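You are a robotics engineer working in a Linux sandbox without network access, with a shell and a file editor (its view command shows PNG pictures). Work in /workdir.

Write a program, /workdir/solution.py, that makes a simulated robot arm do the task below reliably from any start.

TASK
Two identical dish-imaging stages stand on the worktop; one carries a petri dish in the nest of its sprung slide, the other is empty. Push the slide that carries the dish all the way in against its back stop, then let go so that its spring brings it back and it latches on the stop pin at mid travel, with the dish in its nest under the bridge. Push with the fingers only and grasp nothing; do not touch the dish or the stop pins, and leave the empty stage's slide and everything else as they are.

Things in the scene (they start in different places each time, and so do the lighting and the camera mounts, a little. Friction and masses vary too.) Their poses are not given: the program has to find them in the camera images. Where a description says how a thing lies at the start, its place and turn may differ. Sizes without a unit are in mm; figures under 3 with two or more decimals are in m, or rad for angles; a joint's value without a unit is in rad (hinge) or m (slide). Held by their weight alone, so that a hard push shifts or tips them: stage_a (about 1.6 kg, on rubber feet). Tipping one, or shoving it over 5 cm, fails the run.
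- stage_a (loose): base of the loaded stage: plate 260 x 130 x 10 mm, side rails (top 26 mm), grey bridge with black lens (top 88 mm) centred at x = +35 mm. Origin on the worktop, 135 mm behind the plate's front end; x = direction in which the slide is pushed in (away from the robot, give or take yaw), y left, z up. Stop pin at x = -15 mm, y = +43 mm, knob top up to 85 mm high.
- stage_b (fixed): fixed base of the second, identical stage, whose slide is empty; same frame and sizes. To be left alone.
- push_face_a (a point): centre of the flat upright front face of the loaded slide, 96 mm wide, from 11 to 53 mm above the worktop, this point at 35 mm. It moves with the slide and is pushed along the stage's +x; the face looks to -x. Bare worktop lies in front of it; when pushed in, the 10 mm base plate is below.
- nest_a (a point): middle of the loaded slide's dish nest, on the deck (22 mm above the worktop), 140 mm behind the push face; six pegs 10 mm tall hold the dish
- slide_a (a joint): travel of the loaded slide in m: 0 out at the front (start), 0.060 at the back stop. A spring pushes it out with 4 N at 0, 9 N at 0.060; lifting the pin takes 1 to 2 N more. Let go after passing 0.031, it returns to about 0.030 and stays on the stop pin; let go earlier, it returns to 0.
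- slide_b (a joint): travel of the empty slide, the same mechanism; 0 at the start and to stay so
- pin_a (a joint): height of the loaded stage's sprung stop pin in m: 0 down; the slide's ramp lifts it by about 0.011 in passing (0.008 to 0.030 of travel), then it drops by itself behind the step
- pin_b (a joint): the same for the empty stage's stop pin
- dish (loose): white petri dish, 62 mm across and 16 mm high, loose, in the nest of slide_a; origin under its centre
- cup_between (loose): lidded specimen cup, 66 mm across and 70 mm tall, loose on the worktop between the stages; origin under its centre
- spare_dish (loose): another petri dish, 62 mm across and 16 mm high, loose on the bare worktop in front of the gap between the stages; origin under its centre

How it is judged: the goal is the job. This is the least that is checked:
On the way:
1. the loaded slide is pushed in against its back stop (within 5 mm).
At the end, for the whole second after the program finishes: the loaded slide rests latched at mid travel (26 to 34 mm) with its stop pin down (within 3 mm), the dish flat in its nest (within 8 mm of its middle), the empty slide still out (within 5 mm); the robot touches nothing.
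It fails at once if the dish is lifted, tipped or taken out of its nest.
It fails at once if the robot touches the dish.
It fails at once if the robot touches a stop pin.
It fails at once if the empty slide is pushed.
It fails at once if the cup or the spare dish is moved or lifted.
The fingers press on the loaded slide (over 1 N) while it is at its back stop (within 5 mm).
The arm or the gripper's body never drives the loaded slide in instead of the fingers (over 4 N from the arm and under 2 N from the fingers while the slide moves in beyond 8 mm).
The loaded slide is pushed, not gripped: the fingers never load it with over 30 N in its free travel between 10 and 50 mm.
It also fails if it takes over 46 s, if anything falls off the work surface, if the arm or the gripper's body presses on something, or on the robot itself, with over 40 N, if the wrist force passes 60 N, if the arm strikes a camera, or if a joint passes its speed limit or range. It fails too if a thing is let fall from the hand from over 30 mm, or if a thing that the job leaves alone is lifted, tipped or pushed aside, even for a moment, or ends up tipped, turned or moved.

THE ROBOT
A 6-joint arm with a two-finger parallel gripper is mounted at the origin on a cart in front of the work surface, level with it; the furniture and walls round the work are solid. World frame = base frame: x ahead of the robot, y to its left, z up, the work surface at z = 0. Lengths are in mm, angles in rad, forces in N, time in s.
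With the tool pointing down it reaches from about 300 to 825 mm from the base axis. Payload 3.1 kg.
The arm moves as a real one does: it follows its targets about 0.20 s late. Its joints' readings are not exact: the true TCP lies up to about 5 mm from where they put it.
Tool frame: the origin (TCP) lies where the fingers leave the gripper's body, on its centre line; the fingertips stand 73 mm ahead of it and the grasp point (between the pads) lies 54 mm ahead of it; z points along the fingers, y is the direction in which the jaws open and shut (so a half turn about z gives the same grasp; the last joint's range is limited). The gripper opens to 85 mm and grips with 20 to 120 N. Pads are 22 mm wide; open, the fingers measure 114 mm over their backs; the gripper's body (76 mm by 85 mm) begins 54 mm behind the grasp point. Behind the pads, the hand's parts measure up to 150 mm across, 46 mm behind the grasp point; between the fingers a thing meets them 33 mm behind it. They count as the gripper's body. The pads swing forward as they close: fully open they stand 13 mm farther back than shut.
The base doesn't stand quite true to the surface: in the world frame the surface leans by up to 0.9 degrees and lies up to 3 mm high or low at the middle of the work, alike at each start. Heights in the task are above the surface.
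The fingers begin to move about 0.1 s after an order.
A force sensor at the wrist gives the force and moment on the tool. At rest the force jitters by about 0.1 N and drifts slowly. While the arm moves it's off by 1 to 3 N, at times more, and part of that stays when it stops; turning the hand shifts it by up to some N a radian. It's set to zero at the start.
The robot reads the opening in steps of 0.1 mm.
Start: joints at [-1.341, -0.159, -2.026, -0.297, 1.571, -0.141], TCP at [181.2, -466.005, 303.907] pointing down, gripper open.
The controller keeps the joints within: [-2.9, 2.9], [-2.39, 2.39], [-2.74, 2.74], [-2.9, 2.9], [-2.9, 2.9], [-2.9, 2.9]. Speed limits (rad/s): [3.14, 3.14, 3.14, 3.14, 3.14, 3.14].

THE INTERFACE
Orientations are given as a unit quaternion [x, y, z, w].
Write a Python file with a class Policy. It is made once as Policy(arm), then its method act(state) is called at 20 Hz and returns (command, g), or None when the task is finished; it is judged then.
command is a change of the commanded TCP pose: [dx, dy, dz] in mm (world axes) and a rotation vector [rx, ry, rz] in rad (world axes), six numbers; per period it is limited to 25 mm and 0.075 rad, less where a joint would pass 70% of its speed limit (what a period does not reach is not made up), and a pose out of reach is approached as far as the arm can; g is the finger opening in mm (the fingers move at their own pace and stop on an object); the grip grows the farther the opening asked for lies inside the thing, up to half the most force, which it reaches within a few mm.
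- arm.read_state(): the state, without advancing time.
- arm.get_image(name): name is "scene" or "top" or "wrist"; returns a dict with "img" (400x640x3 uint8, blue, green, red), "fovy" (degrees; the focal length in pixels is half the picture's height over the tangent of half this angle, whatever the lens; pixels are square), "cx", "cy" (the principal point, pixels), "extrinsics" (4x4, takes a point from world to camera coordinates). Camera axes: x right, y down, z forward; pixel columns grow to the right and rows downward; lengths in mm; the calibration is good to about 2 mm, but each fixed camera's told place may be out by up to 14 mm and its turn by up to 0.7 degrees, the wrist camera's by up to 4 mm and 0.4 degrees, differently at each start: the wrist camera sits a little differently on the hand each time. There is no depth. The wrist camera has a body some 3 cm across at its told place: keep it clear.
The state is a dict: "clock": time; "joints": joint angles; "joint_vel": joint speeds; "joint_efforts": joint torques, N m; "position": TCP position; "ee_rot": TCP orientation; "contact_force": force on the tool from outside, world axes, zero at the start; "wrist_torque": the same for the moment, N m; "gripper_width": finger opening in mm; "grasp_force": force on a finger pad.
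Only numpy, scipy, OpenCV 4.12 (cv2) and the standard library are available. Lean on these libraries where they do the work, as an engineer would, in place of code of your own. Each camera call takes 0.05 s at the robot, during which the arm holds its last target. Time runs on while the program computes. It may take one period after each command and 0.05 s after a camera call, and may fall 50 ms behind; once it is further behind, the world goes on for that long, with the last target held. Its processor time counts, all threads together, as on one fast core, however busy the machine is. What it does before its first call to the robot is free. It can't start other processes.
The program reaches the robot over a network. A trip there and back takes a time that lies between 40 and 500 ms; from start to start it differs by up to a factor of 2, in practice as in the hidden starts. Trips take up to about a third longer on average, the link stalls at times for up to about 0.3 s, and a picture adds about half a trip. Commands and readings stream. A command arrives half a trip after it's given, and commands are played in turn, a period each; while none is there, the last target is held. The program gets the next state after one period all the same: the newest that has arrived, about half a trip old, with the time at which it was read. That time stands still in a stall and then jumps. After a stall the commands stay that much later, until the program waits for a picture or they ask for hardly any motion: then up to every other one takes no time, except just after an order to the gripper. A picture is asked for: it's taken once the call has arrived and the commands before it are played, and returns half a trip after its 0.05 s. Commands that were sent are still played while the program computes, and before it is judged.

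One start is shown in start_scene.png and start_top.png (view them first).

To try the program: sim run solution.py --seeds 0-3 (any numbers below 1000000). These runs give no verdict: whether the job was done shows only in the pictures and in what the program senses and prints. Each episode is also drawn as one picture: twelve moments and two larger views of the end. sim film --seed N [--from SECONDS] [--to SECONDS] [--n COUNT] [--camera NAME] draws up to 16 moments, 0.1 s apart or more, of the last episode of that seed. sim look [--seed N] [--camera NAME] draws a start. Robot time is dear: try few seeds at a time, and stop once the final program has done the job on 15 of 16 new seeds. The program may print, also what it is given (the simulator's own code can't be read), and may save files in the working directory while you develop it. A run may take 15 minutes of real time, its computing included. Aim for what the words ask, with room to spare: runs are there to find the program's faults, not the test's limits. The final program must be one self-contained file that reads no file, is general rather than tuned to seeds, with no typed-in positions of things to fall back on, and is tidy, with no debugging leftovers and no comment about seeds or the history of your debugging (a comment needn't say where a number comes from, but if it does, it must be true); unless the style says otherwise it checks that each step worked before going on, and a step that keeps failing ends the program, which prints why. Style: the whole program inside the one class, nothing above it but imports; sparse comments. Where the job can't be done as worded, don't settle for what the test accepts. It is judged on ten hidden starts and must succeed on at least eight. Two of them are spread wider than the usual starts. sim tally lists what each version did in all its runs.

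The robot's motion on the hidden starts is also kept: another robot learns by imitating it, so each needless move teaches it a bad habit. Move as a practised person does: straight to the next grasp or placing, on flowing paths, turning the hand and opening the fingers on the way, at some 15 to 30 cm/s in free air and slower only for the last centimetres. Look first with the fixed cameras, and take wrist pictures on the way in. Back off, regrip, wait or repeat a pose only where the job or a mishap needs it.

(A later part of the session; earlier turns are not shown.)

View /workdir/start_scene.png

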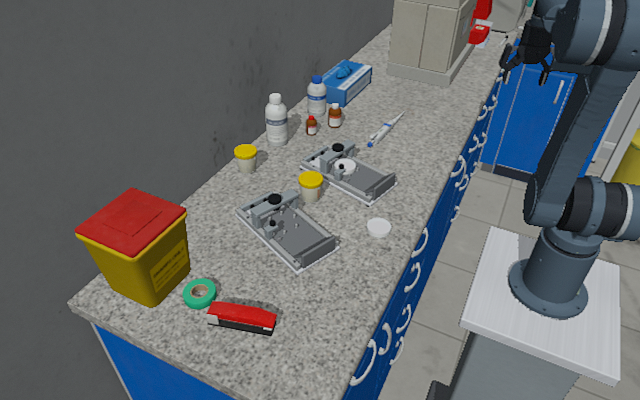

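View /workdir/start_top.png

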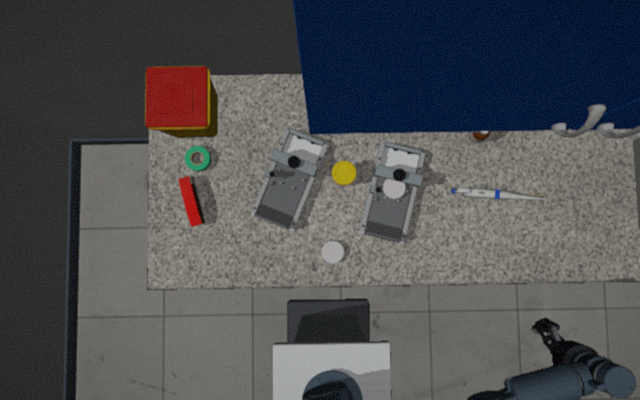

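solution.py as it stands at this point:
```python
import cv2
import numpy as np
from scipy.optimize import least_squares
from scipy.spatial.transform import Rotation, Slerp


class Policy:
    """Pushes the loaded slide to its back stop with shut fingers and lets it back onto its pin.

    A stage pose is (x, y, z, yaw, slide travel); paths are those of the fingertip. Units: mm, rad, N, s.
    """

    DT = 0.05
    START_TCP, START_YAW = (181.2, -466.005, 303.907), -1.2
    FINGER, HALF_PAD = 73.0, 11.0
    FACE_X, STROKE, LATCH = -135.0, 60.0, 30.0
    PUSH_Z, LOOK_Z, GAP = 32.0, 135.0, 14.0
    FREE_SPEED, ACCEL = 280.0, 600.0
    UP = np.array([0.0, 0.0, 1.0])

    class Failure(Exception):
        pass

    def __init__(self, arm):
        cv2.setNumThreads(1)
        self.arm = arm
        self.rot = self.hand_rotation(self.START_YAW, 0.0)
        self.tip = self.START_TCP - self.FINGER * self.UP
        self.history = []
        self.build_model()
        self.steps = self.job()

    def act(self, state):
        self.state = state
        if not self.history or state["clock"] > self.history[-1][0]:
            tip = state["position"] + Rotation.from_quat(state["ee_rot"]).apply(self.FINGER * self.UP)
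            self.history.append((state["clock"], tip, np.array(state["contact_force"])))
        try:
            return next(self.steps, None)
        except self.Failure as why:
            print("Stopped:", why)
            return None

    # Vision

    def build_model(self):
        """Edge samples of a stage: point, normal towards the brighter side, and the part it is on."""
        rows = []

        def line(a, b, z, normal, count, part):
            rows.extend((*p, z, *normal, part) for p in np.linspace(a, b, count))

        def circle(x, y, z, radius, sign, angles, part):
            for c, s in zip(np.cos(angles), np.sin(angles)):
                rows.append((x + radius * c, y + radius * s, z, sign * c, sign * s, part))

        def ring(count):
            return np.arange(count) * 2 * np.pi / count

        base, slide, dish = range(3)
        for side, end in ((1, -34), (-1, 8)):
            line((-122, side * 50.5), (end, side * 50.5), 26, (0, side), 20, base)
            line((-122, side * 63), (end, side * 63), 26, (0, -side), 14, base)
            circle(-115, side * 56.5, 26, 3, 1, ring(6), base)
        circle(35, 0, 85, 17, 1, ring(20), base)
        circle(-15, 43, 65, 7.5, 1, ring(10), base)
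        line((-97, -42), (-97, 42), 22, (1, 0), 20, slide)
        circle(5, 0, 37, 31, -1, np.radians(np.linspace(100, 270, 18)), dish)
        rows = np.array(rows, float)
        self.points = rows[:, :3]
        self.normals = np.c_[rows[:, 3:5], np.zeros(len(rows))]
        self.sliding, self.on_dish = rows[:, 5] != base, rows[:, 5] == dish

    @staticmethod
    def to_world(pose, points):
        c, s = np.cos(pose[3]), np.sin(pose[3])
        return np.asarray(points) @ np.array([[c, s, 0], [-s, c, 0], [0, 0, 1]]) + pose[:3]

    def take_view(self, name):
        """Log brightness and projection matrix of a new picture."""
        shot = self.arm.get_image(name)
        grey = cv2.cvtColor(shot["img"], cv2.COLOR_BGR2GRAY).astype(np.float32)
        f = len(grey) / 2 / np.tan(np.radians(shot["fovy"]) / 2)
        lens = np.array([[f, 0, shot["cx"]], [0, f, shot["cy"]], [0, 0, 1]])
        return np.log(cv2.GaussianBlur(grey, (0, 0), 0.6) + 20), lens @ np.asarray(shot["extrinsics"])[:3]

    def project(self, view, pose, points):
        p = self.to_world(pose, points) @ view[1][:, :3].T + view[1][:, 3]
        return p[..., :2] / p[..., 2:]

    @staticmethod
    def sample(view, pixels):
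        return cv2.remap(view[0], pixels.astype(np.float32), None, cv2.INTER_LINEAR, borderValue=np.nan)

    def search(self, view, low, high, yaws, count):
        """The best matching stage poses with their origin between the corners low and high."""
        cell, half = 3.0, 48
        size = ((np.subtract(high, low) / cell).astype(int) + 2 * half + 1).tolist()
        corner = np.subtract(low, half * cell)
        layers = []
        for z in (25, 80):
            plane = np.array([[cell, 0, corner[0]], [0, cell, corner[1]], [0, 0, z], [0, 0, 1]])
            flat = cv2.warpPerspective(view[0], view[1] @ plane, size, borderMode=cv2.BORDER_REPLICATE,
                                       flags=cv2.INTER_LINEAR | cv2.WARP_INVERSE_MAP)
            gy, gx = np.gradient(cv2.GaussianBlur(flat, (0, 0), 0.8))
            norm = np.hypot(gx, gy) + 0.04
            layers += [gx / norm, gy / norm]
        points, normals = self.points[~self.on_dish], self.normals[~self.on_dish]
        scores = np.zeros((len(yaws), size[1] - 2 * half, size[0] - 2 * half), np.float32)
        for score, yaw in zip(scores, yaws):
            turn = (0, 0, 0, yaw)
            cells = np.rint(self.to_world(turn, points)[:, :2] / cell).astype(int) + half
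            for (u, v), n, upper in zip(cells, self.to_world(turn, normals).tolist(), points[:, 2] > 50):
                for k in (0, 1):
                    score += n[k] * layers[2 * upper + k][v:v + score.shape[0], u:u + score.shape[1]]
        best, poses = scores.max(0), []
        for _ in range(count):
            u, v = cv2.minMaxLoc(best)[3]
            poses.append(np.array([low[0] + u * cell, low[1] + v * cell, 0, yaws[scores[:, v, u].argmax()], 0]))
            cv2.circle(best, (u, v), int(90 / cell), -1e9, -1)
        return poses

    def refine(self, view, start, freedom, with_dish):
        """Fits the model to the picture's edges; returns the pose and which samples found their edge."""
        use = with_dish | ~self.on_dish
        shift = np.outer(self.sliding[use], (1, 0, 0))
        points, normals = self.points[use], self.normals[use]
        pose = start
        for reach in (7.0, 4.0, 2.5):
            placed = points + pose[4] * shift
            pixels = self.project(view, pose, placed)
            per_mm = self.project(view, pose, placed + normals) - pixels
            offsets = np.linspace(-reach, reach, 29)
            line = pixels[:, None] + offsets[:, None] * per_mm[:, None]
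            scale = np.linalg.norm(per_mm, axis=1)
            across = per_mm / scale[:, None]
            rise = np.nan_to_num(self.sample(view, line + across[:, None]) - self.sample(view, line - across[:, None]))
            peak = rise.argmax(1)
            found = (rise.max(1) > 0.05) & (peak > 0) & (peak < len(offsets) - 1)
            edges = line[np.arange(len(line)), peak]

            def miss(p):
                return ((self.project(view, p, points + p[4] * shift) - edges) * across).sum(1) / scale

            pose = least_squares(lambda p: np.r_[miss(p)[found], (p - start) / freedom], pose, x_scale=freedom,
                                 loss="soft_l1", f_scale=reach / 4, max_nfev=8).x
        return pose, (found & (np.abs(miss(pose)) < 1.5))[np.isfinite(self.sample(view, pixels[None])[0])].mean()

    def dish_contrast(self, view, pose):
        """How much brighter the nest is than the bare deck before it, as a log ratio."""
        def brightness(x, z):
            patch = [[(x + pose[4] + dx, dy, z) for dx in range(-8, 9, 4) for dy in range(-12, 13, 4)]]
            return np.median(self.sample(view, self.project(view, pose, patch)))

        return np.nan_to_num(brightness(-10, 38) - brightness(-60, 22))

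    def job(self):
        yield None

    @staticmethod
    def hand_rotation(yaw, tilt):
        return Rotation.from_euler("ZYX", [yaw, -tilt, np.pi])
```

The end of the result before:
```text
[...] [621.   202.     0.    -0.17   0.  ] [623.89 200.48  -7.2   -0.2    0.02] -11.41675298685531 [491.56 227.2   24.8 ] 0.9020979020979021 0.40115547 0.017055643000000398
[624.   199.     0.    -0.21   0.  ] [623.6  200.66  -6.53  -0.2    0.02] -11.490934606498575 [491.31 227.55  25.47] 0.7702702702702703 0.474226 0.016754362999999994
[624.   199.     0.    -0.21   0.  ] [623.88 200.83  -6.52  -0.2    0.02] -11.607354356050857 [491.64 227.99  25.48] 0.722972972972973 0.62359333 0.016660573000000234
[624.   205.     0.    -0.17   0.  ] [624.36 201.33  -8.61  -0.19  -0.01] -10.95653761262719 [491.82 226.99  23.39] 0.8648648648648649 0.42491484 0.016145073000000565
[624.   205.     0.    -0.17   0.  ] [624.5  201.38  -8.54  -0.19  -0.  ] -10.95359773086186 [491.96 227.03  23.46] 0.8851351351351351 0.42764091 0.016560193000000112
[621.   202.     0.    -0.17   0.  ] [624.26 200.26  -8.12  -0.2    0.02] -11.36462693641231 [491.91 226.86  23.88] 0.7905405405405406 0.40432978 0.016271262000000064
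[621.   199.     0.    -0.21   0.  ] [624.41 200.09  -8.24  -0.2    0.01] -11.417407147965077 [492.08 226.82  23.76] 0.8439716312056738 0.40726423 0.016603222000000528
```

```bash
cd /workdir; python3 - <<'E'
s=open('solution.py').read()
i=s.index("    def dish_contrast")
s=s[:i]+'''    def dish_contrast(self, view, pose):
        """How much brighter the nest is than the lit part of the deck before it, as a log ratio."""
        def brightness(xs, ys, z):
            return self.sample(view, self.project(view, pose, [[(x + pose[4], y, z) for x in xs for y in ys]]))

        nest = brightness(range(-20, -3, 4), range(-12, 13, 4), 38)
        deck = brightness(range(-85, -44, 8), range(-30, 31, 10), 22)
        return np.nan_to_num(np.median(nest) - np.percentile(deck, 80))

    def find_loaded_stage(self):
        for camera in ("top", "scene", "top"):
            view = self.take_view(camera)
            guesses = self.search(view, (440, -420), (800, 420), np.radians(np.arange(-51, 52, 3)), 2)
            fits = [self.refine(view, guess, np.array([10, 10, 0.1, 0.1, 0.1]), False) for guess in guesses]
            stages = [(self.dish_contrast(view, pose), pose) for pose, match in fits if match > 0.5]
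            contrast, pose = max(stages, key=lambda stage: stage[0], default=(0, None))
            if contrast > self.DISH_CONTRAST:
                return pose
        raise self.Failure("no stage with a dish is seen by the fixed cameras")

    def locate_closely(self, rough):
        for _ in range(3):
            view = self.take_view("wrist")
            guess, = self.search(view, rough[:2] - 48, rough[:2] + 48, rough[3] + np.radians(np.arange(-6, 7, 2)), 1)
            pose, match = self.refine(view, guess, np.array([10, 10, 10, 0.1, 0.1]), True)
            print('wrist',pose,match,self.dish_contrast(view, pose))
            if match > 0.55 and abs(pose[2]) < 18 and self.dish_contrast(view, pose) > self.DISH_CONTRAST:
                return pose
            yield from self.hold(0.3)
        raise self.Failure("the wrist camera does not confirm the loaded stage")

    # Motion

    @staticmethod
    def hand_rotation(yaw, tilt):
        """Fingers down with their tips leaning ahead by tilt, the camera on the leading side."""
        return Rotation.from_euler("ZYX", [yaw, -tilt, np.pi])

    @staticmethod
    def unit(vector):
        return vector / np.linalg.norm(vector)

    def command(self, tip, rot):
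        shift = tip - self.tip - self.FINGER * (rot.apply(self.UP) - self.rot.apply(self.UP))
        turn = (rot * self.rot.inv()).as_rotvec()
        self.tip, self.rot = tip, rot
        return np.r_[shift, turn], 0.0

    def hold(self, seconds):
        for _ in range(round(seconds / self.DT)):
            yield self.command(self.tip, self.rot)

    def glide(self, controls, rot, speed_in, speed_out):
        """Follows a cubic Bezier curve from the present target, turning the hand on the way."""
        u = np.linspace(0, 1, 200)[:, None]
        path = np.hstack([(1 - u) ** 3, 3 * u * (1 - u) ** 2, 3 * u ** 2 * (1 - u), u ** 3]) @ [self.tip, *controls]
        arc = np.r_[0, np.cumsum(np.linalg.norm(np.diff(path, axis=0), axis=1))]
        angle = (rot * self.rot.inv()).magnitude()
        top = min(self.FREE_SPEED, self.TURN_SPEED * arc[-1] / max(angle, 1e-3))
        speed = np.sqrt(np.minimum(speed_in ** 2 + 2 * self.ACCEL * arc, speed_out ** 2 + 2 * self.ACCEL * (arc[-1] - arc)))
        speed = np.minimum(speed, top)
        times = np.r_[0, np.cumsum(2 * np.diff(arc) / (speed[1:] + speed[:-1]))]
        turn = Slerp([0, 1], Rotation.concatenate([self.rot, rot]))
        for s in np.interp(np.linspace(0, times[-1], int(np.ceil(times[-1] / self.DT)) + 1)[1:], times, arc):
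            done = s / arc[-1]
            tip = np.array([np.interp(s, arc, axis) for axis in path.T])
            yield self.command(tip, turn(min(done ** 2 * (3 - 2 * done), 1.0)))

    # The job

    def standoff(self, stage):
        return self.to_world(stage, (self.FACE_X - self.HALF_PAD - self.GAP, 0, self.PUSH_Z))

    def approach(self):
        rough = self.find_loaded_stage()
        print('rough',rough)
        goal, left = self.standoff(rough), self.to_world((0, 0, 0, rough[3]), (0, 1, 0))
        look = goal + self.LOOK_HEIGHT * self.UP + 0.12 * ((self.tip - goal) @ left) * left
        heading = self.unit(self.unit(look - self.tip) + 1.5 * self.unit(goal - look))
        swing = self.tip + (look - self.tip) / 2
        swing[:2] *= max(1.0, 440 / np.linalg.norm(swing[:2]))
        yield from self.glide([swing, look - 60 * heading, look], self.hand_rotation(rough[3], self.TILT), 0, 120)
        stage = yield from self.locate_closely(rough)
        goal, ahead = self.standoff(stage), self.to_world((0, 0, 0, stage[3]), (1, 0, 0))
        # Close to the base the elbow has no room for a tilted hand.
        tilt = np.interp(np.linalg.norm(goal[:2]), (375, 430), (0, self.TILT))
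        yield from self.glide([look + 50 * heading, goal - 15 * ahead, goal], self.hand_rotation(stage[3], tilt), 120, 35)
        return stage, ahead

    def job(self):
        stage, ahead = yield from self.approach()
        self.stage=stage
        for i in range(39): yield self.command(self.tip+ahead*35*self.DT,self.rot)
        for i in range(22): yield self.command(self.tip+ahead*10*self.DT,self.rot)
        yield from self.hold(1)
        for i in range(22): yield self.command(self.tip-ahead*50*self.DT,self.rot)
        yield from self.glide([self.tip-20*ahead,self.tip-20*ahead+50*self.UP,self.tip-20*ahead+120*self.UP],self.rot,50,0)
        yield from self.hold(.3)
        self.take_view('wrist')
'''
s=s.replace('''    PUSH_Z, LOOK_Z, GAP = 32.0, 135.0, 14.0
    FREE_SPEED, ACCEL = 280.0, 600.0
''','''    PUSH_Z, LOOK_HEIGHT, GAP, TILT = 32.0, 150.0, 14.0, 0.22
    FREE_SPEED, TURN_SPEED, ACCEL = 280.0, 0.85, 500.0
    DISH_CONTRAST = 0.07
''')
open('solution.py','w').write(s)
E
cat > mk.sh <<'E'
sed 's/^class Policy:/class Base:/' solution.py > dev.py
cat >> dev.py <<'F'

import pickle, os
class Spy:
    def __init__(s,arm): s.arm=arm; s.pics=[]
    def get_image(s,n):
        c=s.arm.get_image(n); s.pics.append((n,c)); return c
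    def read_state(s): return s.arm.read_state()
class Policy(Base):
    def __init__(s,arm):
        super().__init__(Spy(arm)); s.log=[]; s.fits=[]
    def refine(s,*a):
        r=super().refine(*a); s.fits.append((len(s.arm.pics)-1,r)); return r
    def act(s,st):
        c=super().act(st); s.log.append((st,s.tip.copy()))
        if c is None:
            k=len([f for f in os.listdir('data') if f.startswith('run')]); print('log',k)
            pickle.dump((s.log,s.arm.pics,s.fits),open(f'data/run_{k}.pk','wb'))
        return c
F
E
sh mk.sh; sim run dev.py --seeds 0-2
cat > plot.py <<'E'
import pickle,sys,numpy as np,cv2
from scipy.spatial.transform import Rotation as R
def load(k):
    log,pics,fits=pickle.load(open(f'data/run_{k}.pk','rb'))
    st=[f[1][0] for f in fits if pics[f[0]][0]=='wrist'][0]; M=R.from_euler('z',st[3]).as_matrix()
    t=np.array([s['clock'] for s,_ in log]); tip=np.array([s['position']+R.from_quat(s['ee_rot']).apply([0,0,73]) for s,_ in log])
    tw=tip; tip=(tip-st[:3])@M+[146,0,0]; cmd=(np.array([c for _,c in log])-st[:3])@M+[146,0,0]; F=np.array([s['contact_force'] for s,_ in log])@M
    return t,tip,cmd,F,log,tw
if __name__=='__main__':
    rows=[]
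    for k in sys.argv[1:]:
        t,tip,cmd,F,log,tw=load(k); im=np.full((330,1500,3),255,np.uint8); m=tip[:,2]<70
        f0=np.median(F[m&(tip[:,0]<-5)&(t<t[tip[:,0].argmax()*0+np.where(m,tip[:,0],-99).argmax()])],0)
        for x in range(-20,71,10): cv2.line(im,(int((x+25)*7),0),(int((x+25)*7),330),(220,)*3); cv2.putText(im,str(x),(int((x+25)*7),325),0,.4,0)
        for f in range(0,25,4): cv2.line(im,(0,290-f*12),(1500,290-f*12),(220,)*3); cv2.putText(im,str(f),(0,290-f*12),0,.4,0)
        for a,c in((0,(0,0,255)),(1,(0,160,0)),(2,(255,0,0))):
            p=np.c_[(tip[m,0]+25)*7,290+(F[m,a]-f0[a])*12].astype(np.int32); cv2.polylines(im,[p],False,c,1,cv2.LINE_AA)
            if a==0: [cv2.circle(im,tuple(map(int,q)),2,c,-1) for q in p]
        v=np.r_[0,np.linalg.norm(np.diff(tw,axis=0),axis=1)/np.maximum(np.diff(t),1e-3)]
        for y,c in((v*.96,(0,0,0)),(-(F[:,0]-f0[0])*12,(0,0,255))): cv2.polylines(im,[np.c_[720+t*60,290-y].astype(np.int32)],False,c,1,cv2.LINE_AA)
        for x in range(13): cv2.putText(im,str(x),(720+x*60,325),0,.4,0)
        cv2.putText(im,f'run {k} elbow {min(s["joints"][2] for s,_ in log):.2f}',(40,20),0,.6,0); rows.append(im)
    cv2.imwrite('m.png',np.vstack(rows))
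E
python3 plot.py 0 1 2
```

View /workdir/m.png

```text
seed 0: ran (12.22 s, 0.08 s of it while the program computed)
  peaks (forces smoothed over 0.04 s; joint_speed as a share of its limit): {'wrist_N': 13.93, 'joint_speed': 0.26}
  printed:
    rough [ 6.38082132e+02  2.01243244e+02  1.38824460e-04 -2.14150312e-01
     -8.53767442e-03]
    wrist [ 6.24115226e+02  2.01382385e+02 -5.22482579e+00 -2.01361884e-01
      1.66880264e-02] 0.8721804511278195 0.41742802
    log 1
seed 1: ran (11.34 s, 0.09 s of it while the program computed)
  peaks (forces smoothed over 0.04 s; joint_speed as a share of its limit): {'wrist_N': 9.59, 'joint_speed': 0.27}
  printed:
    rough [ 6.17815033e+02 -1.34926893e+02 -5.29100385e-03  4.68771647e-01
     -8.05958810e-03]
    wrist [ 6.23174602e+02 -1.50245339e+02 -6.56710590e+00  4.65565949e-01
      7.67755663e-03] 0.9375 0.37832928
    log 0
seed 2: ran (12.1 s, 0.09 s of it while the program computed)
  peaks (forces smoothed over 0.04 s; joint_speed as a share of its limit): {'wrist_N': 13.79, 'joint_speed': 0.29}
  printed:
    rough [ 6.24954081e+02  1.12305841e+02  6.08814877e-03 -5.16066831e-01
     -1.06267770e-01]
    wrist [ 6.08680617e+02  1.09455896e+02 -9.51142447e+00 -5.13200872e-01
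      1.96773622e-02] 0.8666666666666667 0.2931056
    log 2
seed 0 drawn, picture: /workdir/pics/film_16_0.png
seed 1 drawn, picture: /workdir/pics/film_16_1.png
seed 2 drawn, picture: /workdir/pics/film_16_2.png
3 run
```

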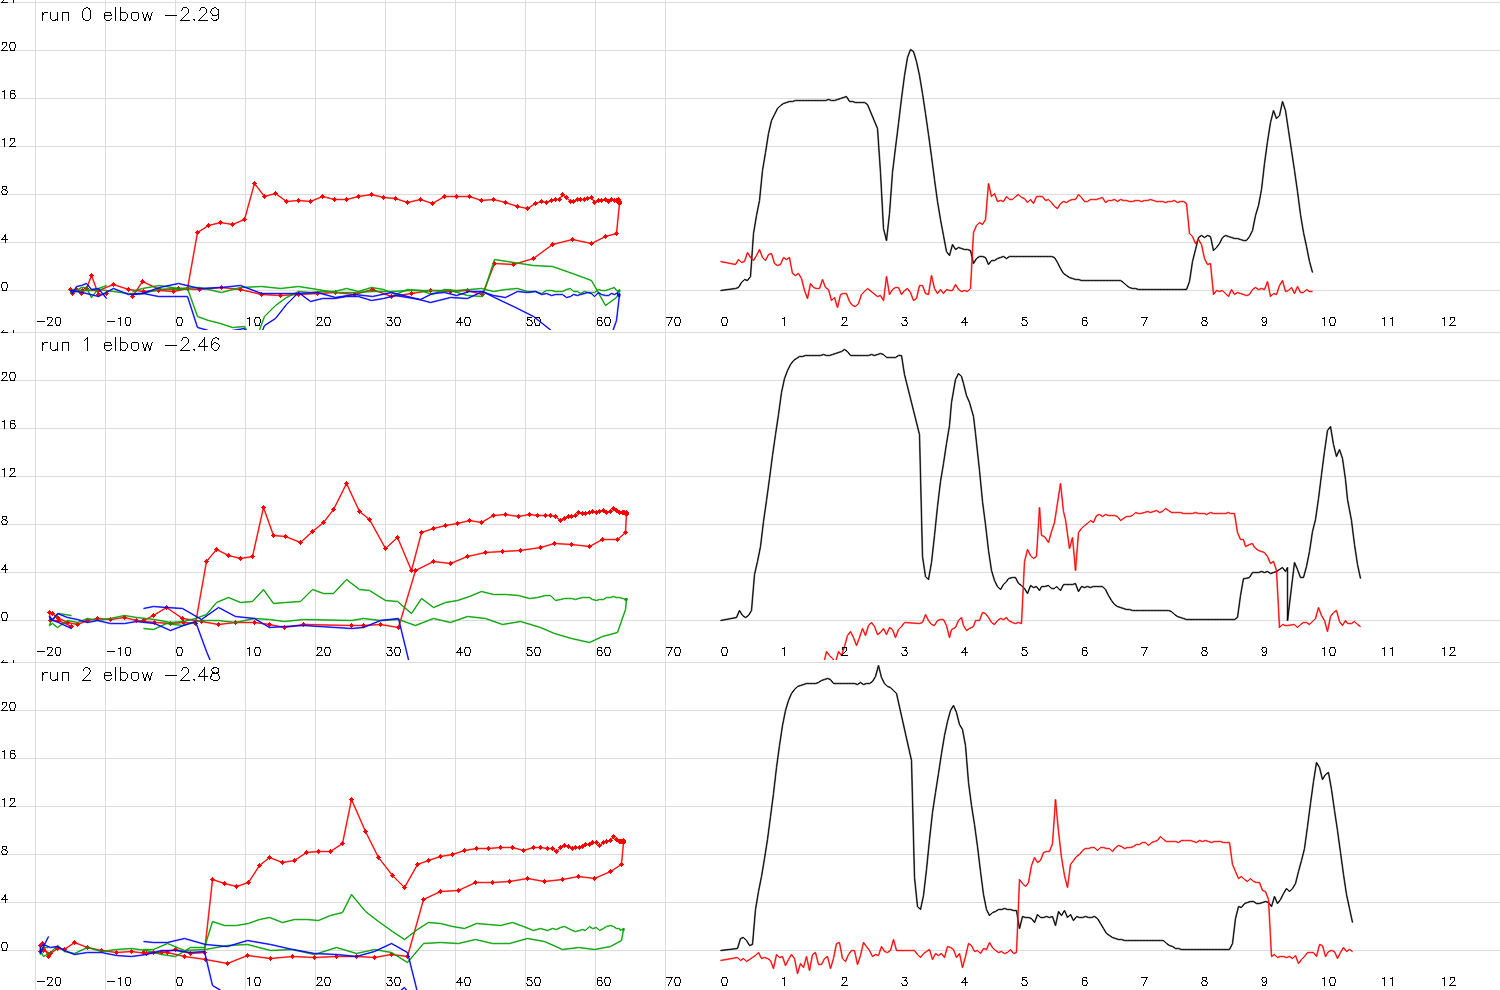

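View /workdir/pics/film_16_1.png

```bash
cd /workdir; cat > tab.py <<'E'
import sys,numpy as np
from plot import load
np.set_printoptions(precision=1,suppress=True,linewidth=200)
for k in sys.argv[2:]:
    t,tip,cmd,F,log,tw=load(k); m=np.where(tip[:,2]<55)[0]; f0=np.median(F[m[:8]],0); print('run',k)
    for i in m[::int(sys.argv[1])]: print(f'{t[i]:.2f}',cmd[i],tip[i],F[i]-f0,log[i][0]['gripper_width'].__round__(1))
E
python3 tab.py 2 0 1 2
```

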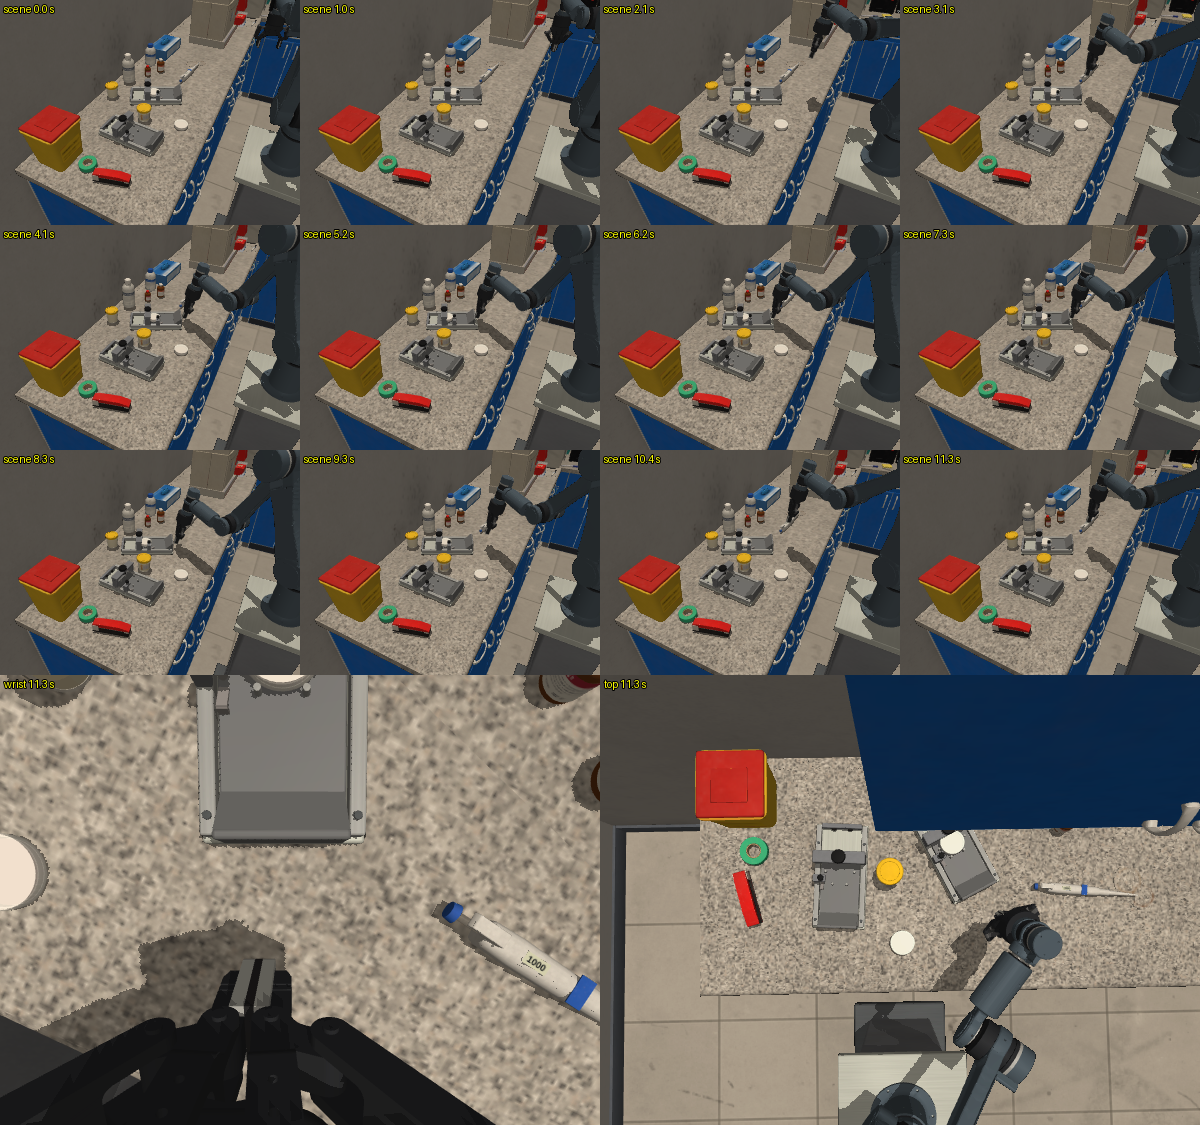

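```text
run 0
3.53 [-10.5   0.   32. ] [-11.9   2.7  50.8] [-1.2  0.6 -0. ] 0.0
3.63 [-7.  0. 32.] [-13.3   1.4  40.6] [ 0.3 -0.2 -0.3] 0.0
3.73 [-3.5  0.  32. ] [-14.7   1.   34.2] [ 0.3 -0.   0.3] 0.0
3.83 [ 0.  0. 32.] [-13.3   0.2  31.9] [0.  0.  0.2] 0.0
3.93 [ 3.5  0.  32. ] [-8.8 -0.3 31.9] [-0.4  0.1 -0.1] 0.0
4.03 [ 7.  0. 32.] [-4.4 -0.2 32. ] [0.1 0.3 0.3] 0.0
4.13 [10.5  0.  32. ] [-0.2 -0.1 32.1] [ 0.2 -0.   0.6] 0.0
4.23 [14.  0. 32.] [ 3.2 -0.2 32.1] [-4.8  2.2  3.1] -0.0
4.33 [17.5  0.  32. ] [ 6.6 -0.2 32.1] [-5.6  2.8  3.5] -0.0
4.43 [21.  0. 32.] [10.  -0.2 32.1] [-5.9  3.1  3.2] -0.0
4.53 [24.5  0.  32. ] [12.8 -0.7 32.1] [-7.8  2.2  2.9] -0.0
4.63 [28.  0. 32.] [16.  -1.2 32.1] [-7.4  0.6  1.2] -0.0
4.73 [31.5  0.  32. ] [19.4 -1.3 32.1] [-7.4  0.2  0.9] 0.0
4.83 [35.  0. 32.] [22.8 -1.4 32.1] [-7.5  0.1  0.7] 0.0
4.93 [38.5  0.  32. ] [26.3 -1.5 32.1] [-7.8  0.1  0.5] 0.0
5.03 [42.  0. 32.] [29.8 -1.5 32. ] [-7.7 -0.   0.7] 0.0
5.13 [45.5  0.  32. ] [33.3 -1.5 32. ] [-7.3 -0.   0.6] 0.0
5.23 [49.  0. 32.] [36.7 -1.4 32. ] [-7.2  0.4  0.3] 0.0
5.33 [52.5  0.  32. ] [40.3 -1.4 32. ] [-7.8  0.1  0.4] 0.0
5.43 [54.8  0.  32. ] [43.7 -1.4 31.9] [-7.5 -0.1  0.1] 0.0
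5.53 [55.8  0.  32. ] [47.2 -1.4 31.9] [-7.3 -0.   0.6] 0.0
5.63 [56.8  0.  32. ] [50.4 -1.3 31.9] [-6.8  0.1  0.2] 0.0
5.73 [57.8  0.  32. ] [52.3 -1.3 31.9] [-7.4  0.3  0.4] 0.0
5.83 [58.7  0.  32. ] [53.7 -1.3 31.9] [-7.5  0.   0.5] 0.0
5.93 [59.7  0.  32. ] [54.9 -1.4 31.8] [-7.5  0.1  0.4] 0.0
6.03 [60.7  0.  32. ] [55.9 -1.4 31.8] [-7.7 -0.1  0.6] 0.0
6.13 [61.7  0.  32. ] [56.9 -1.4 31.8] [-7.3  0.1  0.4] 0.0
6.23 [62.7  0.  32. ] [58.  -1.4 31.8] [-7.5  0.3  0.4] 0.0
6.33 [63.7  0.  32. ] [58.9 -1.4 31.8] [-7.6  0.2  0.2] 0.0
6.43 [64.7  0.  32. ] [59.9 -1.4 31.8] [-7.3  0.2  0.5] 0.0
6.53 [65.2  0.  32. ] [60.9 -1.4 31.8] [-7.4  0.1  0.4] 0.0
6.63 [65.2  0.  32. ] [61.9 -1.4 31.8] [-7.4 -0.1  0.4] 0.0
6.73 [65.2  0.  32. ] [62.8 -1.3 31.8] [-7.4 -0.2  0.4] 0.0
6.83 [65.2  0.  32. ] [63.2 -1.4 31.8] [-7.4  0.1  0.2] 0.0
6.93 [65.2  0.  32. ] [63.3 -1.3 31.8] [-7.5  0.2  0.4] 0.0
7.03 [65.2  0.  32. ] [63.4 -1.4 31.8] [-7.3  0.   0.4] 0.0
7.13 [65.2  0.  32. ] [63.4 -1.3 31.8] [-7.4  0.1  0.5] 0.0
7.23 [65.2  0.  32. ] [63.4 -1.4 31.8] [-7.4  0.   0.4] 0.0
7.33 [65.2  0.  32. ] [63.4 -1.4 31.8] [-7.4  0.1  0.4] 0.0
7.43 [65.2  0.  32. ] [63.4 -1.4 31.8] [-7.3  0.1  0.5] 0.0
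7.53 [62.7  0.  32. ] [63.4 -1.3 31.8] [-7.4  0.1  0.3] 0.0
7.63 [57.7  0.  32. ] [63.4 -1.4 31.8] [-7.3  0.1  0.4] 0.0
7.73 [52.7  0.  32. ] [63.4 -1.3 31.8] [-7.3  0.1  0.4] 0.0
7.83 [47.7  0.  32. ] [63.  -1.4 31.7] [-4.7  0.6  2.6] 0.0
7.93 [42.7  0.  32. ] [59.4 -1.4 31.5] [-3.8 -0.8  5.1] -0.0
8.03 [37.7  0.  32. ] [53.9 -1.1 31.3] [-3.8 -2.   3.5] 0.0
8.13 [32.7  0.  32. ] [48.4 -0.3 31. ] [-2.1 -2.3  1.4] 0.0
8.23 [27.7  0.  32. ] [43.9  1.  31. ] [0.3 0.5 0.2] 0.0
8.33 [22.7  0.  32. ] [39.3  1.6 31.3] [0.1 0.1 0.6] 0.0
8.43 [17.7  0.  32. ] [33.7  1.  31.7] [0.3 0.  0.6] 0.0
8.53 [12.7  0.  32. ] [28.3  0.5 31.9] [-0.   0.2  0.5] 0.0
8.63 [ 7.3  0.  32.4] [22.9  0.2 32. ] [0.2 0.2 0.6] 0.0
8.73 [ 0.1  0.  38.3] [17.7  0.1 32.1] [ 0.4 -0.3  0.3] 0.0
8.83 [-4.9  0.  51.6] [12.3  0.  32.2] [ 0.4 -0.3  0.3] 0.0
8.93 [-7.7  0.  70.2] [ 6.6 -0.8 35.9] [-0.2  0.2 -0.2] 0.0
9.03 [-9.1  0.  93.4] [ 0.5 -0.9 43.3] [-0.1 -0.1 -0.6] 0.0
run 1
4.32 [-10.5  -0.   32. ] [-17.8  -6.9  51.1] [ 0. -0.  0.] 0.0
4.42 [-7. -0. 32.] [-17.6  -2.8  40.8] [-0.5  0.1 -0. ] 0.0
4.52 [-3.5 -0.  32. ] [-15.3  -0.7  35.4] [ 0.2 -0.2 -0.1] 0.0
4.62 [-0. -0. 32.] [-12.5   1.1  33.6] [ 0.1 -0.3  0.3] 0.0
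4.72 [ 3.5 -0.  32. ] [-9.3  1.8 32.9] [ 0.  -0.3  0.4] 0.0
4.81 [ 7. -0. 32.] [-5.4  1.6 33. ] [ 0.  -0.4  0.2] 0.0
4.92 [10.5 -0.  32. ] [-0.7  1.3 33.6] [0.3 0.  0.9] 0.0
5.02 [14. -0. 32.] [ 2.9  0.5 33. ] [ 0.3 -0.3  0.2] 0.0
5.12 [17.5 -0.  32. ] [ 5.9  0.4 32.6] [-5.8 -1.7  4.7] 0.0
5.22 [21. -0. 32.] [ 9.4  0.4 32.6] [-5.1 -1.7  5. ] 0.0
5.32 [24.5 -0.  32. ] [12.6  0.5 32.5] [-9.3 -2.7  7.2] 0.0
5.41 [28. -0. 32.] [15.9  0.5 32.5] [-6.9 -1.6  5.3] 0.0
5.52 [31.5 -0.  32. ] [19.6  0.5 32.5] [-7.3 -2.8  6.4] 0.0
5.61 [35. -0. 32.] [22.7  0.5 32.5] [-9.2 -2.4  7.4] 0.0
5.72 [38.5 -0.  32. ] [26.3  0.5 32.4] [-9.  -2.7  7.5] 0.0
5.82 [42. -0. 32.] [30.   0.5 32.4] [-5.9 -1.8  5.3] -0.0
5.92 [45.5 -0.  32. ] [33.7  0.4 32.5] [-4.  -0.8  4. ] -0.0
6.02 [49. -0. 32.] [37.   0.5 32.4] [-7.6 -1.2  6. ] -0.0
6.12 [52.5 -0.  32. ] [40.4  0.5 32.4] [-8.  -1.8  6.2] -0.0
6.22 [54.7 -0.  32. ] [43.8  0.6 32.3] [-8.1 -2.6  6.5] 0.0
6.32 [55.7 -0.  32. ] [47.3  0.6 32.3] [-8.7 -2.4  6.8] 0.0
6.42 [56.7 -0.  32. ] [50.6  0.6 32.3] [-8.8 -2.   6.2] -0.0
6.52 [57.7 -0.  32. ] [52.9  0.6 32.3] [-8.7 -2.2  6.2] -0.0
6.62 [58.7 -0.  32. ] [54.4  0.6 32.2] [-8.5 -1.8  6.4] -0.0
6.72 [59.7 -0.  32. ] [55.6  0.6 32.2] [-8.4 -2.   6.5] 0.0
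6.82 [60.7 -0.  32. ] [56.7  0.6 32.2] [-8.6 -2.   6.3] 0.0
6.92 [61.7 -0.  32. ] [57.7  0.6 32.2] [-8.9 -2.   6.7] 0.0
7.01 [62.7 -0.  32. ] [58.6  0.6 32.2] [-8.8 -2.1  6.6] 0.0
7.12 [63.7 -0.  32. ] [59.7  0.6 32.2] [-9.  -1.9  6.7] 0.0
7.22 [64.7 -0.  32. ] [60.7  0.6 32.2] [-9.  -1.9  6.6] 0.0
7.32 [65.2 -0.  32. ] [61.6  0.6 32.2] [-8.9 -2.1  6.6] 0.0
7.42 [65.2 -0.  32. ] [62.6  0.6 32.2] [-9.2 -2.1  6.7] 0.0
7.52 [65.2 -0.  32. ] [63.6  0.6 32.2] [-8.9 -2.1  6.6] 0.0
7.62 [65.2 -0.  32. ] [64.1  0.6 32.1] [-8.9 -2.   6.6] 0.0
7.72 [65.2 -0.  32. ] [64.3  0.6 32.2] [-8.8 -1.9  6.6] 0.0
7.82 [65.2 -0.  32. ] [64.4  0.6 32.1] [-8.9 -1.8  6.6] 0.0
7.92 [65.2 -0.  32. ] [64.4  0.6 32.2] [-8.9 -1.8  6.6] 0.0
8.02 [65.2 -0.  32. ] [64.4  0.6 32.2] [-8.8 -2.   6.6] 0.0
8.11 [65.2 -0.  32. ] [64.5  0.6 32.2] [-8.8 -2.   6.5] 0.0
8.22 [65.2 -0.  32. ] [64.5  0.6 32.2] [-8.9 -2.   6.6] 0.0
8.32 [62.8 -0.  32. ] [64.5  0.6 32.2] [-8.8 -1.9  6.6] 0.0
8.42 [57.8 -0.  32. ] [64.4  0.6 32.2] [-8.8 -1.9  6.6] 0.0
8.51 [52.8 -0.  32. ] [64.5  0.6 32.2] [-8.8 -1.9  6.5] 0.0
8.62 [47.8 -0.  32. ] [64.3  0.6 32.1] [-7.3 -1.1  7.3] -0.0
8.72 [42.8 -0.  32. ] [61.1  0.2 31. ] [-6.7  1.2  8.2] -0.0
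8.82 [37.8 -0.  32. ] [56.7  0.1 30.8] [-6.3  1.3  7.1] -0.0
8.91 [32.8 -0.  32. ] [52.2  0.  30.5] [-6.   0.5  7.5] -0.0
9.02 [27.8 -0.  32. ] [46.8  0.  30.4] [-5.6  0.1  7.3] -0.0
9.12 [22.8 -0.  32. ] [41.8  0.  30.3] [-5.2 -0.5  6.5] 0.0
9.22 [17.8 -0.  32. ] [36.9 -0.  30.3] [-4.8 -0.3  5.9] 0.0
9.32 [12.8 -0.  32. ] [32.  -1.1 29.7] [ 0.6 -0.2 -0. ] 0.0
9.42 [ 7.3 -0.  32.4] [26.9 -2.4 29.8] [ 0.5 -0.3  0.7] 0.0
9.45 [ 0.1 -0.  38.3] [25.2 -2.4 30.1] [ 0.5 -0.2  0.7] 0.0
9.62 [-4.9 -0.  51.6] [15.7 -1.  31.3] [ 0.7 -0.1  0.6] 0.0
9.72 [-7.7 -0.  70.2] [11.4 -0.4 31.9] [ 0.3 -0.3 -0. ] 0.0
9.82 [-9.1 -0.  93.4] [ 6.2  0.  35.2] [ 0.4 -0.1 -1. ] 0.0
9.92 [ -9.6  -0.  114.5] [ 1.1  0.5 43.6] [-0.1  0.2 -0.9] 0.0
run 2
4.19 [-10.5   0.   32. ] [-19.2  -6.   53.8] [-0.3  0.2  0.4] 0.0
4.29 [-7.  0. 32.] [-18.7  -2.5  42.4] [ 0.1  0.3 -0.3] 0.0
4.39 [-3.5  0.  32. ] [-16.8  -0.5  36.1] [-0.  -0.6 -0.1] 0.0
4.49 [ 0.  0. 32.] [-14.3   1.3  33.8] [-0.6  0.1  0.5] 0.0
4.59 [ 3.5  0.  32. ] [-10.4   1.5  32.9] [ 0.1 -0.1  0.3] 0.0
4.69 [ 7.  0. 32.] [-6.2  1.1 32.6] [ 0.2 -0.3  0.7] 0.0
4.79 [10.5  0.  32. ] [-2.   0.7 32.6] [0.2 0.2 0.1] 0.0
4.89 [14.  0. 32.] [ 2.2  0.5 32.9] [ 0.3 -0.4  0.3] 0.0
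4.99 [17.5  0.  32. ] [ 5.3  0.6 32.9] [-5.8 -2.6  3.1] 0.0
5.09 [21.  0. 32.] [ 8.8  0.6 32.8] [-5.2 -2.2  3.5] 0.0
5.19 [24.5  0.  32. ] [12.1  0.6 32.8] [-7.  -2.7  4.7] 0.0
5.29 [28.  0. 32.] [15.4  0.7 32.8] [-7.2 -2.5  4.8] 0.0
5.39 [31.5  0.  32. ] [18.8  0.7 32.7] [-8.1 -2.8  5.4] 0.0
5.49 [35.  0. 32.] [22.2  0.7 32.7] [-8.1 -3.1  5.6] 0.0
5.59 [38.5  0.  32. ] [25.2  0.9 32.6] [-12.5  -4.8   8.9] 0.0
5.69 [42.  0. 32.] [29.   0.8 32.7] [-7.7 -2.6  5.3] 0.0
5.79 [45.5  0.  32. ] [32.8  0.8 32.7] [-5.1 -1.1  3.2] -0.0
5.89 [49.  0. 32.] [36.2  0.8 32.6] [-7.4 -2.5  5.3] 0.0
5.99 [52.5  0.  32. ] [39.6  0.9 32.6] [-7.9 -2.1  5. ] 0.0
6.09 [54.8  0.  32. ] [43.   0.9 32.6] [-8.4 -2.4  5.3] 0.0
6.19 [55.8  0.  32. ] [46.4  1.  32.6] [-8.5 -2.3  5.4] 0.0
6.29 [56.8  0.  32. ] [49.8  1.  32.6] [-8.2 -2.1  5.3] 0.0
6.39 [57.8  0.  32. ] [52.3  1.  32.6] [-8.5 -2.   4.9] 0.0
6.49 [58.8  0.  32. ] [53.9  1.  32.5] [-8.4 -1.9  5.3] 0.0
6.59 [59.8  0.  32. ] [55.1  1.  32.5] [-8.5 -2.   5.2] 0.0
6.69 [60.8  0.  32. ] [56.2  1.1 32.5] [-8.6 -2.   5.1] 0.0
6.79 [61.8  0.  32. ] [57.2  1.1 32.5] [-8.5 -1.7  5.3] 0.0
6.89 [62.8  0.  32. ] [58.2  1.1 32.5] [-8.5 -1.9  5.6] 0.0
6.99 [63.8  0.  32. ] [59.2  1.1 32.5] [-8.7 -2.1  5.5] 0.0
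7.09 [64.8  0.  32. ] [60.2  1.1 32.5] [-8.9 -2.1  5.4] 0.0
7.19 [65.3  0.  32. ] [61.2  1.1 32.5] [-8.9 -2.   5.6] 0.0
7.29 [65.3  0.  32. ] [62.2  1.1 32.5] [-9.1 -2.2  5.7] 0.0
7.39 [65.3  0.  32. ] [63.1  1.1 32.5] [-9.2 -2.   5.5] 0.0
7.49 [65.3  0.  32. ] [63.7  1.1 32.5] [-9.  -1.9  5.5] 0.0
7.59 [65.3  0.  32. ] [64.   1.1 32.5] [-9.  -1.9  5.6] 0.0
7.69 [65.3  0.  32. ] [64.1  1.1 32.5] [-9.1 -2.   5.5] 0.0
7.79 [65.3  0.  32. ] [64.1  1.1 32.5] [-9.  -1.9  5.4] 0.0
7.89 [65.3  0.  32. ] [64.1  1.1 32.5] [-8.9 -2.   5.3] 0.0
7.99 [65.3  0.  32. ] [64.1  1.1 32.5] [-9.  -1.9  5.4] 0.0
8.09 [65.3  0.  32. ] [64.1  1.1 32.5] [-9.  -1.9  5.5] 0.0
8.19 [62.8  0.  32. ] [64.1  1.1 32.5] [-8.9 -1.8  5.3] 0.0
8.29 [57.8  0.  32. ] [64.1  1.1 32.5] [-9.  -1.8  5.4] 0.0
8.39 [52.8  0.  32. ] [64.1  1.1 32.5] [-8.9 -1.9  5.4] 0.0
8.49 [47.8  0.  32. ] [64.1  1.1 32.5] [-8.9 -1.9  5.4] 0.0
8.59 [42.8  0.  32. ] [62.2  1.1 32. ] [-6.5 -0.5  7.9] -0.0
8.69 [37.8  0.  32. ] [57.7  1.  31.5] [-6.1 -0.4  7.8] 0.0
8.79 [32.8  0.  32. ] [52.8  1.  31.3] [-5.6 -0.9  7.9] 0.0
8.89 [27.8  0.  32. ] [47.8  1.  31.1] [-5.6 -0.8  7.2] 0.0
8.99 [22.8  0.  32. ] [43.   1.  31.1] [-5.6 -1.   7.1] 0.0
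9.09 [17.8  0.  32. ] [37.9  0.9 31. ] [-4.8 -0.8  6.3] 0.0
9.19 [12.8  0.  32. ] [33.2  0.4 30.8] [0.6 0.8 0.3] 0.0
9.29 [ 7.3  0.  32.4] [28.5 -1.5 30.1] [ 0.7 -0.2  0.2] 0.0
9.39 [ 0.1  0.  38.3] [23.  -1.6 30.8] [ 0.6 -0.4  0.5] 0.0
9.49 [-4.9  0.  51.6] [16.8 -1.  31.4] [ 0.6 -0.2  0.1] 0.0
9.59 [-7.7  0.  70.2] [10.4 -0.5 32.7] [ 0.6 -0.6 -0.7] 0.0
9.69 [-9.1  0.  93.4] [ 4.4  0.5 39. ] [ 0.9 -0.2 -0.3] 0.0
9.79 [ -9.6   0.  114.5] [-1.1  0.7 49.4] [ 0.3 -0.7 -0.5] 0.0
```

```bash
cd /workdir; python3 - <<'E'
s=open('solution.py').read()
s=s.replace("32.0, 150.0, 14.0, 0.22","43.0, 140.0, 12.0, 0.22")
s=s.replace('''        for i in range(39): yield self.command(self.tip+ahead*35*self.DT,self.rot)
        for i in range(22): yield self.command(self.tip+ahead*10*self.DT,self.rot)
        yield from self.hold(1)
''','''        d=ahead-0.2*self.UP
        for i in range(40): yield self.command(self.tip+d*35*self.DT,self.rot)
        for i in range(26): yield self.command(self.tip+d*10*self.DT,self.rot)
        yield from self.hold(.5)
''')
open('solution.py','w').write(s)
E
sh mk.sh; sim run dev.py --seeds 1,3,4,5 | grep -E "seed|peaks|log|Stop"; sed -i 's/290+(F\[m,a\]-f0\[a\])\*12/290+(F[m,a]-f0[a])*12*(1,1,-1)[a]/' plot.py; python3 plot.py 3 4 5 6
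```

View /workdir/m.png

```text
seed 1: ran (11.04 s, 0.09 s of it while the program computed)
  peaks (forces smoothed over 0.04 s; joint_speed as a share of its limit): {'wrist_N': 21.25, 'joint_speed': 0.27}
    log 4
seed 3: ran (10.79 s, 0.08 s of it while the program computed)
  peaks (forces smoothed over 0.04 s; joint_speed as a share of its limit): {'wrist_N': 17.26, 'joint_speed': 0.32}
    log 3
seed 4: ran (11.68 s, 0.08 s of it while the program computed)
  peaks (forces smoothed over 0.04 s; joint_speed as a share of its limit): {'wrist_N': 27.53, 'joint_speed': 0.32}
    log 5
seed 5: ran (10.9 s, 0.08 s of it while the program computed)
  peaks (forces smoothed over 0.04 s; joint_speed as a share of its limit): {'wrist_N': 33.19, 'joint_speed': 0.29}
    log 6
seed 1 drawn, picture: /workdir/pics/film_20_1.png
seed 3 drawn, picture: /workdir/pics/film_20_3.png
seed 4 drawn, picture: /workdir/pics/film_20_4.png
seed 5 drawn, picture: /workdir/pics/film_20_5.png
```

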